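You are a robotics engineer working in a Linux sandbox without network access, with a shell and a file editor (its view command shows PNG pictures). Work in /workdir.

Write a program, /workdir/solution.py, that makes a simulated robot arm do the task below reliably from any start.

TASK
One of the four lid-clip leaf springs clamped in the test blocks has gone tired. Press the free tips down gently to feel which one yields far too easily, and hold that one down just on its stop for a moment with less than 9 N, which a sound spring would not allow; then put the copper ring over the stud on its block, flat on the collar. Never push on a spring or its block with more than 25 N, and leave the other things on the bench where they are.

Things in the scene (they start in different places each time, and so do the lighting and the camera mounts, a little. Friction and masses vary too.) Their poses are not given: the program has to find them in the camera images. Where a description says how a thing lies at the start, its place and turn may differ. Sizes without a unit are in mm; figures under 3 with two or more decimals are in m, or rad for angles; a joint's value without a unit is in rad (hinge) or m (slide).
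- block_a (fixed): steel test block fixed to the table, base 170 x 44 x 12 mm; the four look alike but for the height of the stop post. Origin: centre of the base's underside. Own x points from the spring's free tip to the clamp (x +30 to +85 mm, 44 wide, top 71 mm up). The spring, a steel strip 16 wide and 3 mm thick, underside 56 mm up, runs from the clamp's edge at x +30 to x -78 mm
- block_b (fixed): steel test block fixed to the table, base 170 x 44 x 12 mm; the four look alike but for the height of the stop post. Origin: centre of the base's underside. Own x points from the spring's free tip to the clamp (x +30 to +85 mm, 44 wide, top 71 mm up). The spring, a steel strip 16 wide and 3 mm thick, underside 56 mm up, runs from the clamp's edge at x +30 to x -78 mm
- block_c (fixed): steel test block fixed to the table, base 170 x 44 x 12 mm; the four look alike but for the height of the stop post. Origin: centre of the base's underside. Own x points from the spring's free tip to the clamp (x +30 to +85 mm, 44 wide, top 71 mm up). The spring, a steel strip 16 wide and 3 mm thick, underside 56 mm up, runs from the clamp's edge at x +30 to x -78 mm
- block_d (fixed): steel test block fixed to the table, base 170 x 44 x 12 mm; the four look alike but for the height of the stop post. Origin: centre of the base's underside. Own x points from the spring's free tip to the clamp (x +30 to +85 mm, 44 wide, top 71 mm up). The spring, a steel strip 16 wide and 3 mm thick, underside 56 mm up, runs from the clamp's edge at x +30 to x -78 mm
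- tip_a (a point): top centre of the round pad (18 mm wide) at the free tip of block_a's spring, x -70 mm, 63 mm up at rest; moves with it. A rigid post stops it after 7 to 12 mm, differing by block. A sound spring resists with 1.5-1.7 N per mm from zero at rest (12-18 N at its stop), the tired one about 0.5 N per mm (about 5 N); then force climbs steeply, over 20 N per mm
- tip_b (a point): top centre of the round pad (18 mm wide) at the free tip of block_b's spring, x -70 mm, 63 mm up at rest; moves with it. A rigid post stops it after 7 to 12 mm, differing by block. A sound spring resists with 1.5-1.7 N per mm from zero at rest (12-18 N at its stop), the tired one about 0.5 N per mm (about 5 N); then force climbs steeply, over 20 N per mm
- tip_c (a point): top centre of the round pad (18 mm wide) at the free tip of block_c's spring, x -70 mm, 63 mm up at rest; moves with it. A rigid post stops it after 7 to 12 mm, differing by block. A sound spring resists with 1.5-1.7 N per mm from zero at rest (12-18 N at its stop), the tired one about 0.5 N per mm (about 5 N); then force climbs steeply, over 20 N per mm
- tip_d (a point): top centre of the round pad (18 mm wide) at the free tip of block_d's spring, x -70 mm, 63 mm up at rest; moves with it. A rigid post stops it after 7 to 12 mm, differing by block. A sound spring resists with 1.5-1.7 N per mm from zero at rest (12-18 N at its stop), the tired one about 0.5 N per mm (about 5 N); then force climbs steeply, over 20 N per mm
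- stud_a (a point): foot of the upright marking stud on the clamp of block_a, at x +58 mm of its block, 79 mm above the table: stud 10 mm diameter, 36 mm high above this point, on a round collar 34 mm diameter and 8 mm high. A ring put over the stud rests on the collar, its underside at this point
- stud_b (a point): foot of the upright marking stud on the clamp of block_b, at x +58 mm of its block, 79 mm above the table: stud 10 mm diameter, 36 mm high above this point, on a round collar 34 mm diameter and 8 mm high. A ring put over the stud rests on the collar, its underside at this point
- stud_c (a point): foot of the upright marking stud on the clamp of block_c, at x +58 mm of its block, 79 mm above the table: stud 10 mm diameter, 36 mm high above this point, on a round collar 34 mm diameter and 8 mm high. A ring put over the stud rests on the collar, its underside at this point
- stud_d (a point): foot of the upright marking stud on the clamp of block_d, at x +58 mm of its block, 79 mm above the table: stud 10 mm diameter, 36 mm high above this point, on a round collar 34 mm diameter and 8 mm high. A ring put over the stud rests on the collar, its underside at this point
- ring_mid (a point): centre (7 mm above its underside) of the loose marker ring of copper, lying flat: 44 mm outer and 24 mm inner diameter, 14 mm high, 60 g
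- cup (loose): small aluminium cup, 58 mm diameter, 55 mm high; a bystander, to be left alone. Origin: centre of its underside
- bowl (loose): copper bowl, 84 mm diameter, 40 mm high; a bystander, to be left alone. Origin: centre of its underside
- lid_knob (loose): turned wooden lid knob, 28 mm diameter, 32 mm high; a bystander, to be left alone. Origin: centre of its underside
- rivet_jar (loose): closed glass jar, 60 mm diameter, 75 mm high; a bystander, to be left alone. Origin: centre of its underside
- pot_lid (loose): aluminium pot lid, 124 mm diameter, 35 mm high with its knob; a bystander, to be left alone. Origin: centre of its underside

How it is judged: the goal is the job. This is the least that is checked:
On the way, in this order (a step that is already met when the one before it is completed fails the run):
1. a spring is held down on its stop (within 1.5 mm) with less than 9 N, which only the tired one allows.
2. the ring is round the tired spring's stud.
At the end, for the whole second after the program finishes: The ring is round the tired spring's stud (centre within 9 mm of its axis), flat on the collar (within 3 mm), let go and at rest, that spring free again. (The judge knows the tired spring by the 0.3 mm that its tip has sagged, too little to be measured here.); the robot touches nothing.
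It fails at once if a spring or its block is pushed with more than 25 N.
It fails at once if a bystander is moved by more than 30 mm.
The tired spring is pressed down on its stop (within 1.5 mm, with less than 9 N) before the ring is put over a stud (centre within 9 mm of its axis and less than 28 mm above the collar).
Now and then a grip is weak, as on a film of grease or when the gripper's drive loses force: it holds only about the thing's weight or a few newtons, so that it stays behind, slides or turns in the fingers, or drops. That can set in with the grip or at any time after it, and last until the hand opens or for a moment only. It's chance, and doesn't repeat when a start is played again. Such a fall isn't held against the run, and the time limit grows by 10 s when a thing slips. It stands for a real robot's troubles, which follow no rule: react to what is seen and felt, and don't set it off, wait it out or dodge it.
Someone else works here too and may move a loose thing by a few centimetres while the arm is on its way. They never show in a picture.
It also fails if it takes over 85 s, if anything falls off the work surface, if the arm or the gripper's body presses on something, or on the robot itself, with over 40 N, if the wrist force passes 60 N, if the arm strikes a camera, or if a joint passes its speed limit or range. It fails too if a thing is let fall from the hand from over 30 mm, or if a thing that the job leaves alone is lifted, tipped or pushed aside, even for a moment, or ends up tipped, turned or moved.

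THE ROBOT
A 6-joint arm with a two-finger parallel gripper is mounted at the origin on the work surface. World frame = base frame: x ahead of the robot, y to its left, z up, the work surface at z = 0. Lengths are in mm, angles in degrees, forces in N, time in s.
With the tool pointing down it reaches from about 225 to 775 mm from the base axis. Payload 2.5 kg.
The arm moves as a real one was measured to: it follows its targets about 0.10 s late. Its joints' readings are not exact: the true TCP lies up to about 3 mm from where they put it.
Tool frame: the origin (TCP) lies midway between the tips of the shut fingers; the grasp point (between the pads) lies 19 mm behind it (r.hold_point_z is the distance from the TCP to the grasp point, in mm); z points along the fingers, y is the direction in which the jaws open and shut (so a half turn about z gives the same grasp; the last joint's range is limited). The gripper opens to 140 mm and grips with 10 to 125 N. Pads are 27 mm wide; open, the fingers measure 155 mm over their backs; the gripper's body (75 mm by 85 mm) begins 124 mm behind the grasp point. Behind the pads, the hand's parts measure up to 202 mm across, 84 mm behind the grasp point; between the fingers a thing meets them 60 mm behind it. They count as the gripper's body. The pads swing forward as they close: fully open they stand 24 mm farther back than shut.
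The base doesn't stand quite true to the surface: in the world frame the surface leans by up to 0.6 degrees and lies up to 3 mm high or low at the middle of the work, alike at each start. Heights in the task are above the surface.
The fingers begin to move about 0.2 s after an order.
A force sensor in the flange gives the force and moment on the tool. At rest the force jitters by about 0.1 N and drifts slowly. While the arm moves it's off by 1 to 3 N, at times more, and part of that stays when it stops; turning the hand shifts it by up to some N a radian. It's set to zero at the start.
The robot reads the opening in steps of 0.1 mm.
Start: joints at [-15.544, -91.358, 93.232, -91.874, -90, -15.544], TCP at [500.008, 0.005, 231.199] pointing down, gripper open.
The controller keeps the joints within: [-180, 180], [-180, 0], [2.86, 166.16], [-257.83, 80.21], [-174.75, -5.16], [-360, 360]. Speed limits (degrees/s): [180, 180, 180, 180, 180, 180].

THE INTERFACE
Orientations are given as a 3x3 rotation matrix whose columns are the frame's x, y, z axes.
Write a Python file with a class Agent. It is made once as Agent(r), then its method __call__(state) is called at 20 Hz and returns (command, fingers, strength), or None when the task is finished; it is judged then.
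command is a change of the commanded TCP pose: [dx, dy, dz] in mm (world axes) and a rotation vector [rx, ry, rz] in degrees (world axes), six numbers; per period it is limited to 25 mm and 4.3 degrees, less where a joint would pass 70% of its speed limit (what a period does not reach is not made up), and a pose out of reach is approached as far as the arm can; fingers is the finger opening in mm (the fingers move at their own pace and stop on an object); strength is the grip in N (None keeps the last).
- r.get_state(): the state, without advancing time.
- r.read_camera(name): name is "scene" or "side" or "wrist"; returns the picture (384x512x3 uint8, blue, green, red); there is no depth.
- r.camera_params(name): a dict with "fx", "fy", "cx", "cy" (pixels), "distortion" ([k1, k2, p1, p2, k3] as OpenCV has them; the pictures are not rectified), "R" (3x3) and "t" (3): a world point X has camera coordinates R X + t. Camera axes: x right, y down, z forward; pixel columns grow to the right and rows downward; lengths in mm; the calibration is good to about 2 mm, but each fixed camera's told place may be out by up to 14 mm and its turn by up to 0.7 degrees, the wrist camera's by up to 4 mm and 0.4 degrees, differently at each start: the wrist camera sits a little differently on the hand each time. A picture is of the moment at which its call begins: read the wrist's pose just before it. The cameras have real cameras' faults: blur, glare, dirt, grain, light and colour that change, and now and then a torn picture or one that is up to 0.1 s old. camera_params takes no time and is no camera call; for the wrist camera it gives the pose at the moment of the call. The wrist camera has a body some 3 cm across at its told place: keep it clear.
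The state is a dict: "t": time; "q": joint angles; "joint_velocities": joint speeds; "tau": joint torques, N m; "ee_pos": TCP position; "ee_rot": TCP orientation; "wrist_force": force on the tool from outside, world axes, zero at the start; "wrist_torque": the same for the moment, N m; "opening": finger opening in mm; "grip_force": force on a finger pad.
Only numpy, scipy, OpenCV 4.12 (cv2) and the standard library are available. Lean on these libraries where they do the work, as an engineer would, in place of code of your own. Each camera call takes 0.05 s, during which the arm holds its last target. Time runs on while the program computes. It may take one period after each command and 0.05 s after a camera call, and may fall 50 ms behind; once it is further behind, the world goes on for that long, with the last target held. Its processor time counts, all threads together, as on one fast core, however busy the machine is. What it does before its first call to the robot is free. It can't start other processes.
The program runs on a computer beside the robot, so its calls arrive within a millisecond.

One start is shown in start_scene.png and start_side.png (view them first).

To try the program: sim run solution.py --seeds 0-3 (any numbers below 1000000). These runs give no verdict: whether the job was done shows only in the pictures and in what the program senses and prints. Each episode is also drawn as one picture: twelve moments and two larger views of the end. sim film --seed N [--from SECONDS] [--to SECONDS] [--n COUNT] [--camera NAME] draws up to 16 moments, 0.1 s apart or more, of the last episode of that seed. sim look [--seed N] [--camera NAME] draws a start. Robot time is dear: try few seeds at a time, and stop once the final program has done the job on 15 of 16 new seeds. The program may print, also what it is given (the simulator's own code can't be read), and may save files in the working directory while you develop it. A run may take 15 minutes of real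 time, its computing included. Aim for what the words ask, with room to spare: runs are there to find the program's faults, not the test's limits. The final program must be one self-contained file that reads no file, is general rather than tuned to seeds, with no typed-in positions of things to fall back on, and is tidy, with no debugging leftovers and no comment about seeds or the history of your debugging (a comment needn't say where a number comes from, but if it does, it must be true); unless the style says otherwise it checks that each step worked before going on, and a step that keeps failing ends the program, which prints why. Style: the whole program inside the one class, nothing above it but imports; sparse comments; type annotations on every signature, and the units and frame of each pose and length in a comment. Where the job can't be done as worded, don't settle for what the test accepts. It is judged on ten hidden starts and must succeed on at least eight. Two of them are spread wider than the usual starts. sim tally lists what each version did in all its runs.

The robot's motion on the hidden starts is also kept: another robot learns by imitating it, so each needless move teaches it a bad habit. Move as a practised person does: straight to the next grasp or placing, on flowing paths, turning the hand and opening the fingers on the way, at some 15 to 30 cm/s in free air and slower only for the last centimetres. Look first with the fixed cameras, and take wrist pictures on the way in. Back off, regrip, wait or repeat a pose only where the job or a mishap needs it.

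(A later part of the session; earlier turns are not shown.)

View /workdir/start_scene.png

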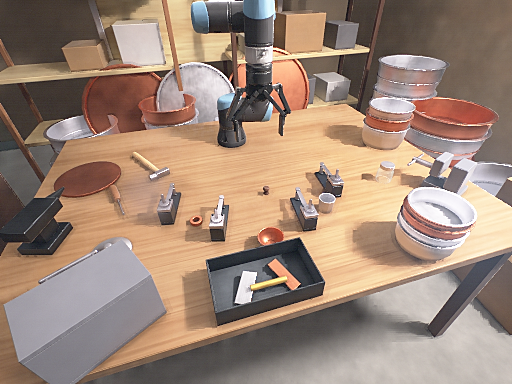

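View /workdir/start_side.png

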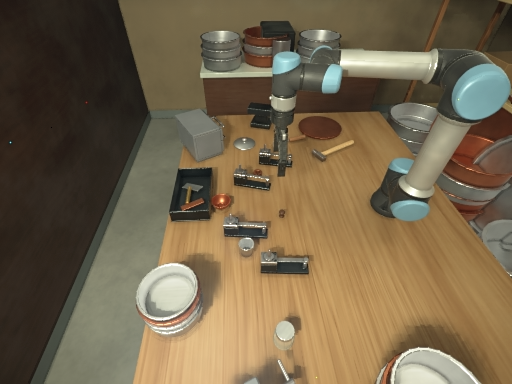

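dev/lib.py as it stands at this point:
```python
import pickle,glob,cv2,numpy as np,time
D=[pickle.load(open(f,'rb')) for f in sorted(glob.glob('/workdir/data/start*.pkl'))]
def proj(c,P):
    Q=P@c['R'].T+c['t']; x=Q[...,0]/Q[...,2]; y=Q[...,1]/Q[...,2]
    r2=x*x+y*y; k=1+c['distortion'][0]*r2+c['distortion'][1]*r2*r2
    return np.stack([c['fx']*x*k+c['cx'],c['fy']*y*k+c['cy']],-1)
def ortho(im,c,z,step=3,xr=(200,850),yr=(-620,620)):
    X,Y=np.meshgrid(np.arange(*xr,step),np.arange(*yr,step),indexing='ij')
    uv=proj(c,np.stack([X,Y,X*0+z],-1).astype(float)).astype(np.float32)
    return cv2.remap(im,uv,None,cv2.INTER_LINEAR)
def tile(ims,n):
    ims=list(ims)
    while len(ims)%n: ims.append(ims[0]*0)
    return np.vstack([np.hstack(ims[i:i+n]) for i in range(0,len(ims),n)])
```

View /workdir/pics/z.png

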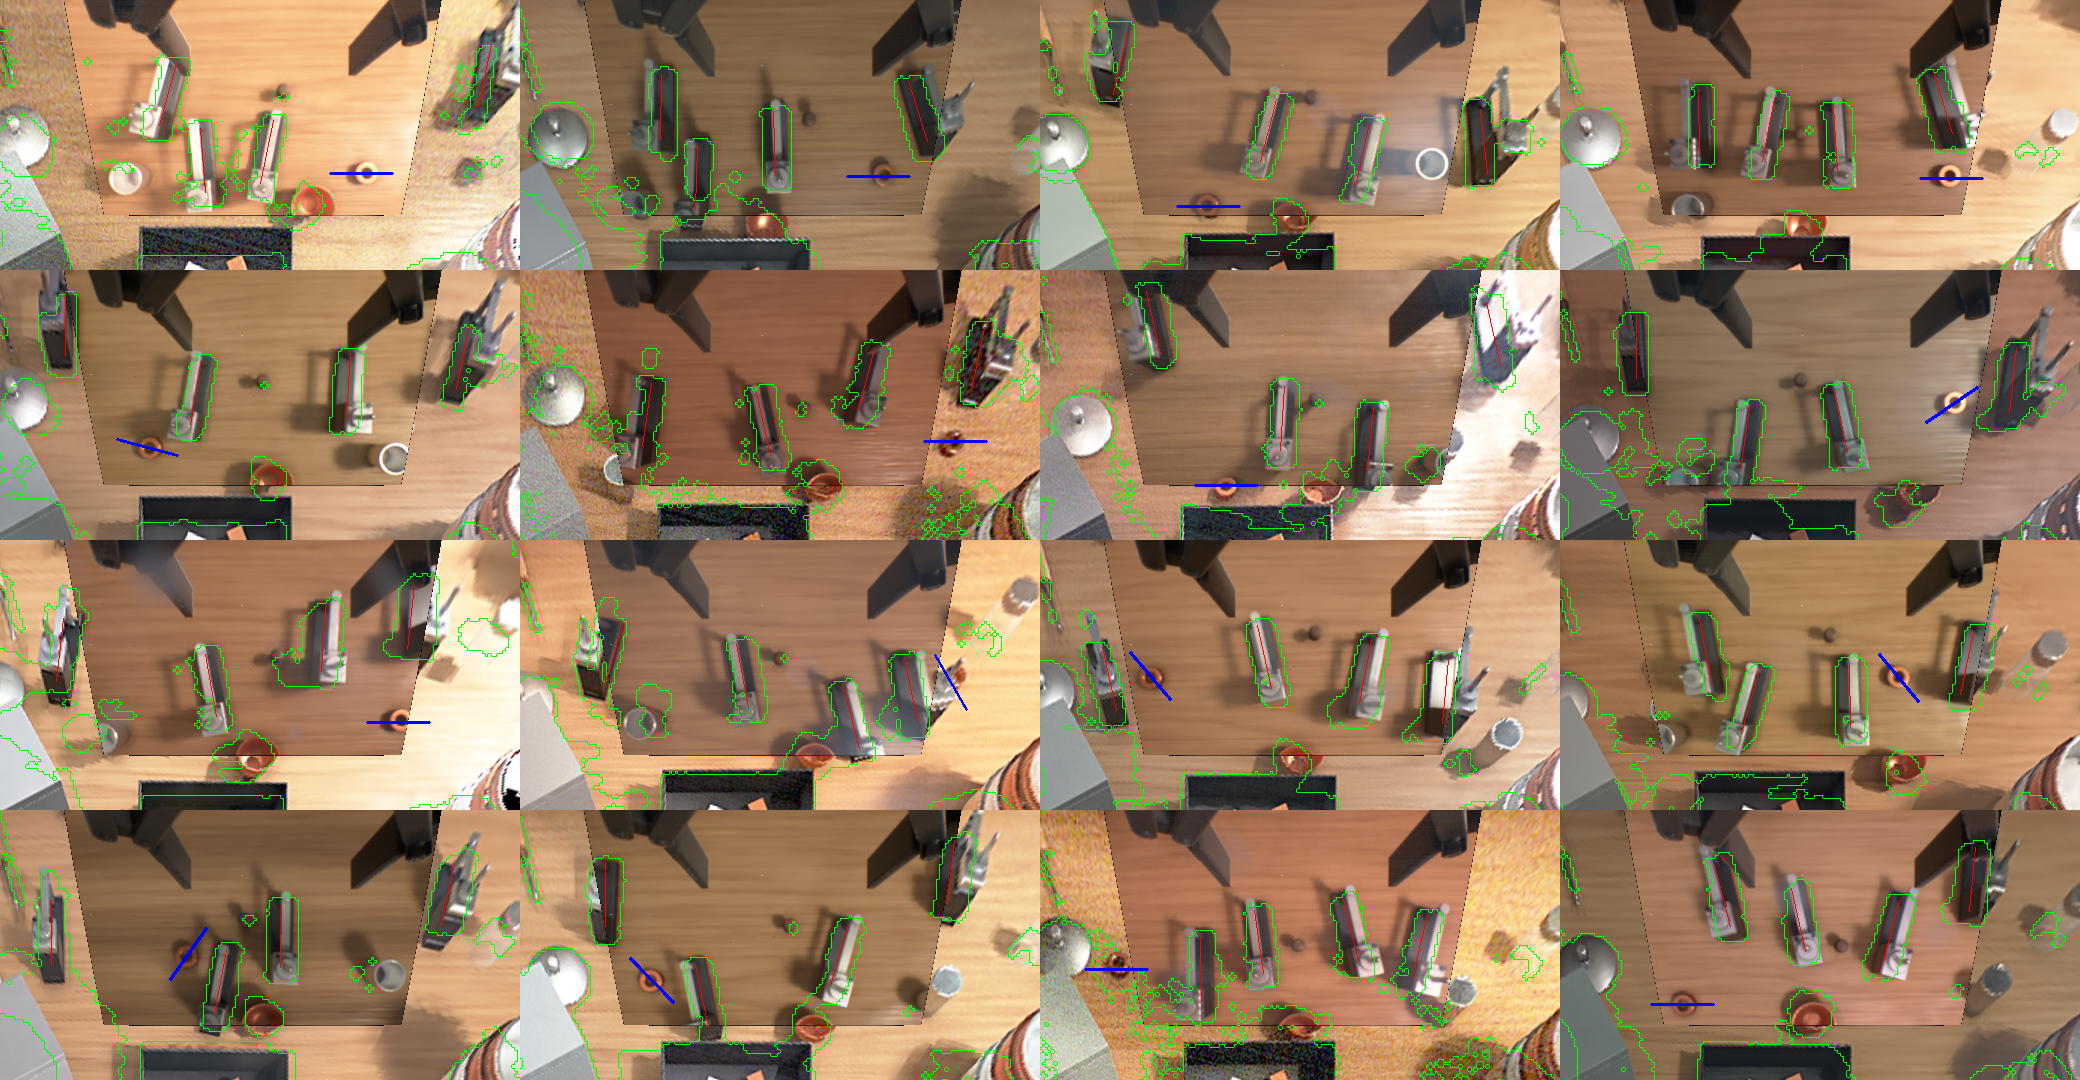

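```bash
cd /workdir; cat > dev/wrap.txt <<'E'


import pickle, time
_Base = Agent
class _Spy:
    def __init__(s, r, owner): s.r=r; s.pics=[]; s.o=owner
    def get_state(s): s.st=s.r.get_state(); return s.st
    def camera_params(s, n): s.c=s.r.camera_params(n); return s.c
    def read_camera(s, n):
        im=s.r.read_camera(n); s.pics.append((n,s.st,s.c,im)); return im
class Agent(_Base):
    def __init__(s, r):
        s.spy=_Spy(r,s); s.log=[]; s.ev=[]
        super().__init__(s.spy)
    def note(s,*a): s.ev.append((len(s.spy.pics)-1,s.spy.st['t'],*a))
    def polish(s,m,sc):
        r=_Base.polish(m,sc); s.best=r[0]; return r
    def track_block(s,v,b):
        r=super().track_block(v,b); s.note('block',s.best,b.pose.copy(),b.doubt); return r
    def track_ring(s):
        r=super().track_ring(); s.note('ring',s.best,s.ring.pose.copy(),s.ring.doubt); return r
    def track_held_ring(s,v):
        r=super().track_held_ring(v); s.note('held',s.best,s.held.copy(),s.held_tilt); return r
    def ring_on_collar(s,b):
        r=super().ring_on_collar(b); s.note('collar',s.best,b.pose.copy(),r); return r
    def fit_ring(s,v,e,rad):
        r=super().fit_ring(v,e,rad); s.note('fit',r[0],r[1]-e,rad); return r
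    def __call__(s, st):
        out=super().__call__(st)
        g=s.steps; names=[]
        while g is not None and g.gi_frame is not None: names.append(g.gi_code.co_name); g=g.gi_yieldfrom
        s.log.append(('/'.join(n for n in names if n not in('job','step','drive','glide','find_tired_spring')),st,s.target.copy(),s.fingers,s.yaw))
        if out is None:
            tag='%d'%(abs(s.spy.pics[0][2]['t'][0])*1000)
            pickle.dump(dict(log=s.log,pics=s.spy.pics,ev=s.ev,touched=s.touched,mounts=s.mounts,blocks=s.blocks),open('/workdir/data/run_%s.pkl'%tag,'wb'))
            print('tag',tag,'touched',np.round(s.touched,1).tolist())
        return out
E
cat > dev/go.sh <<'E'
cd /workdir; cat solution.py dev/wrap.txt $2 > dev/logged.py; sim run dev/logged.py --seeds $1
E
cat > dev/show.py <<'E'
import sys; from lib import *
np.set_printoptions(precision=2,suppress=True,linewidth=200)
d=pickle.load(open('/workdir/data/run_%s.pkl'%sys.argv[1],'rb'))
t0,t1=(float(sys.argv[2]),float(sys.argv[3])) if len(sys.argv)>2 else (0,-1)
L=[(st['t'],'%s %s %s F%s o%.1f g%.0f y%.0f'%(n.split('/')[-1],p.round(1),st['ee_pos'].round(2),st['wrist_force'].round(1),st['opening'],st['grip_force'],np.degrees(y))) for n,st,p,f,y in d['log'] if t0<=st['t']<=t1]
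L+=[(e[1]-.001,'   #%d %s %.2f %s %.2f'%(e[0],*e[2:])) for e in d['ev'] if t1<0 or t0<=e[1]<=t1]
if t1<0:
    last=None
    for n,st,p,f,y in d['log']:
        if n!=last: L.append((st['t'],n+' '+str(st['ee_pos'].round(1)))); last=n
for t,s in sorted(L): print('%.2f'%t,s)
E
bash dev/go.sh 1
```

```text
seed 1: ran (14.0 s, 0.1 s of it while the program computed)
  peaks (forces smoothed over 0.04 s; joint_speed as a share of its limit): {'wrist_N': 7.5, 'joint_speed': 0.23}
  printed:
    Spring at y = -14 mm: 0.61 N/mm.
    Held on its stop, 8.9 mm down, with 5.8 N.
    Done: the ring lies on the tired spring's collar.
    tag 165504 touched [[492.6, -13.6, -0.7]]
seed 1 drawn, picture: /workdir/pics/film_18_1.png
1 run
```

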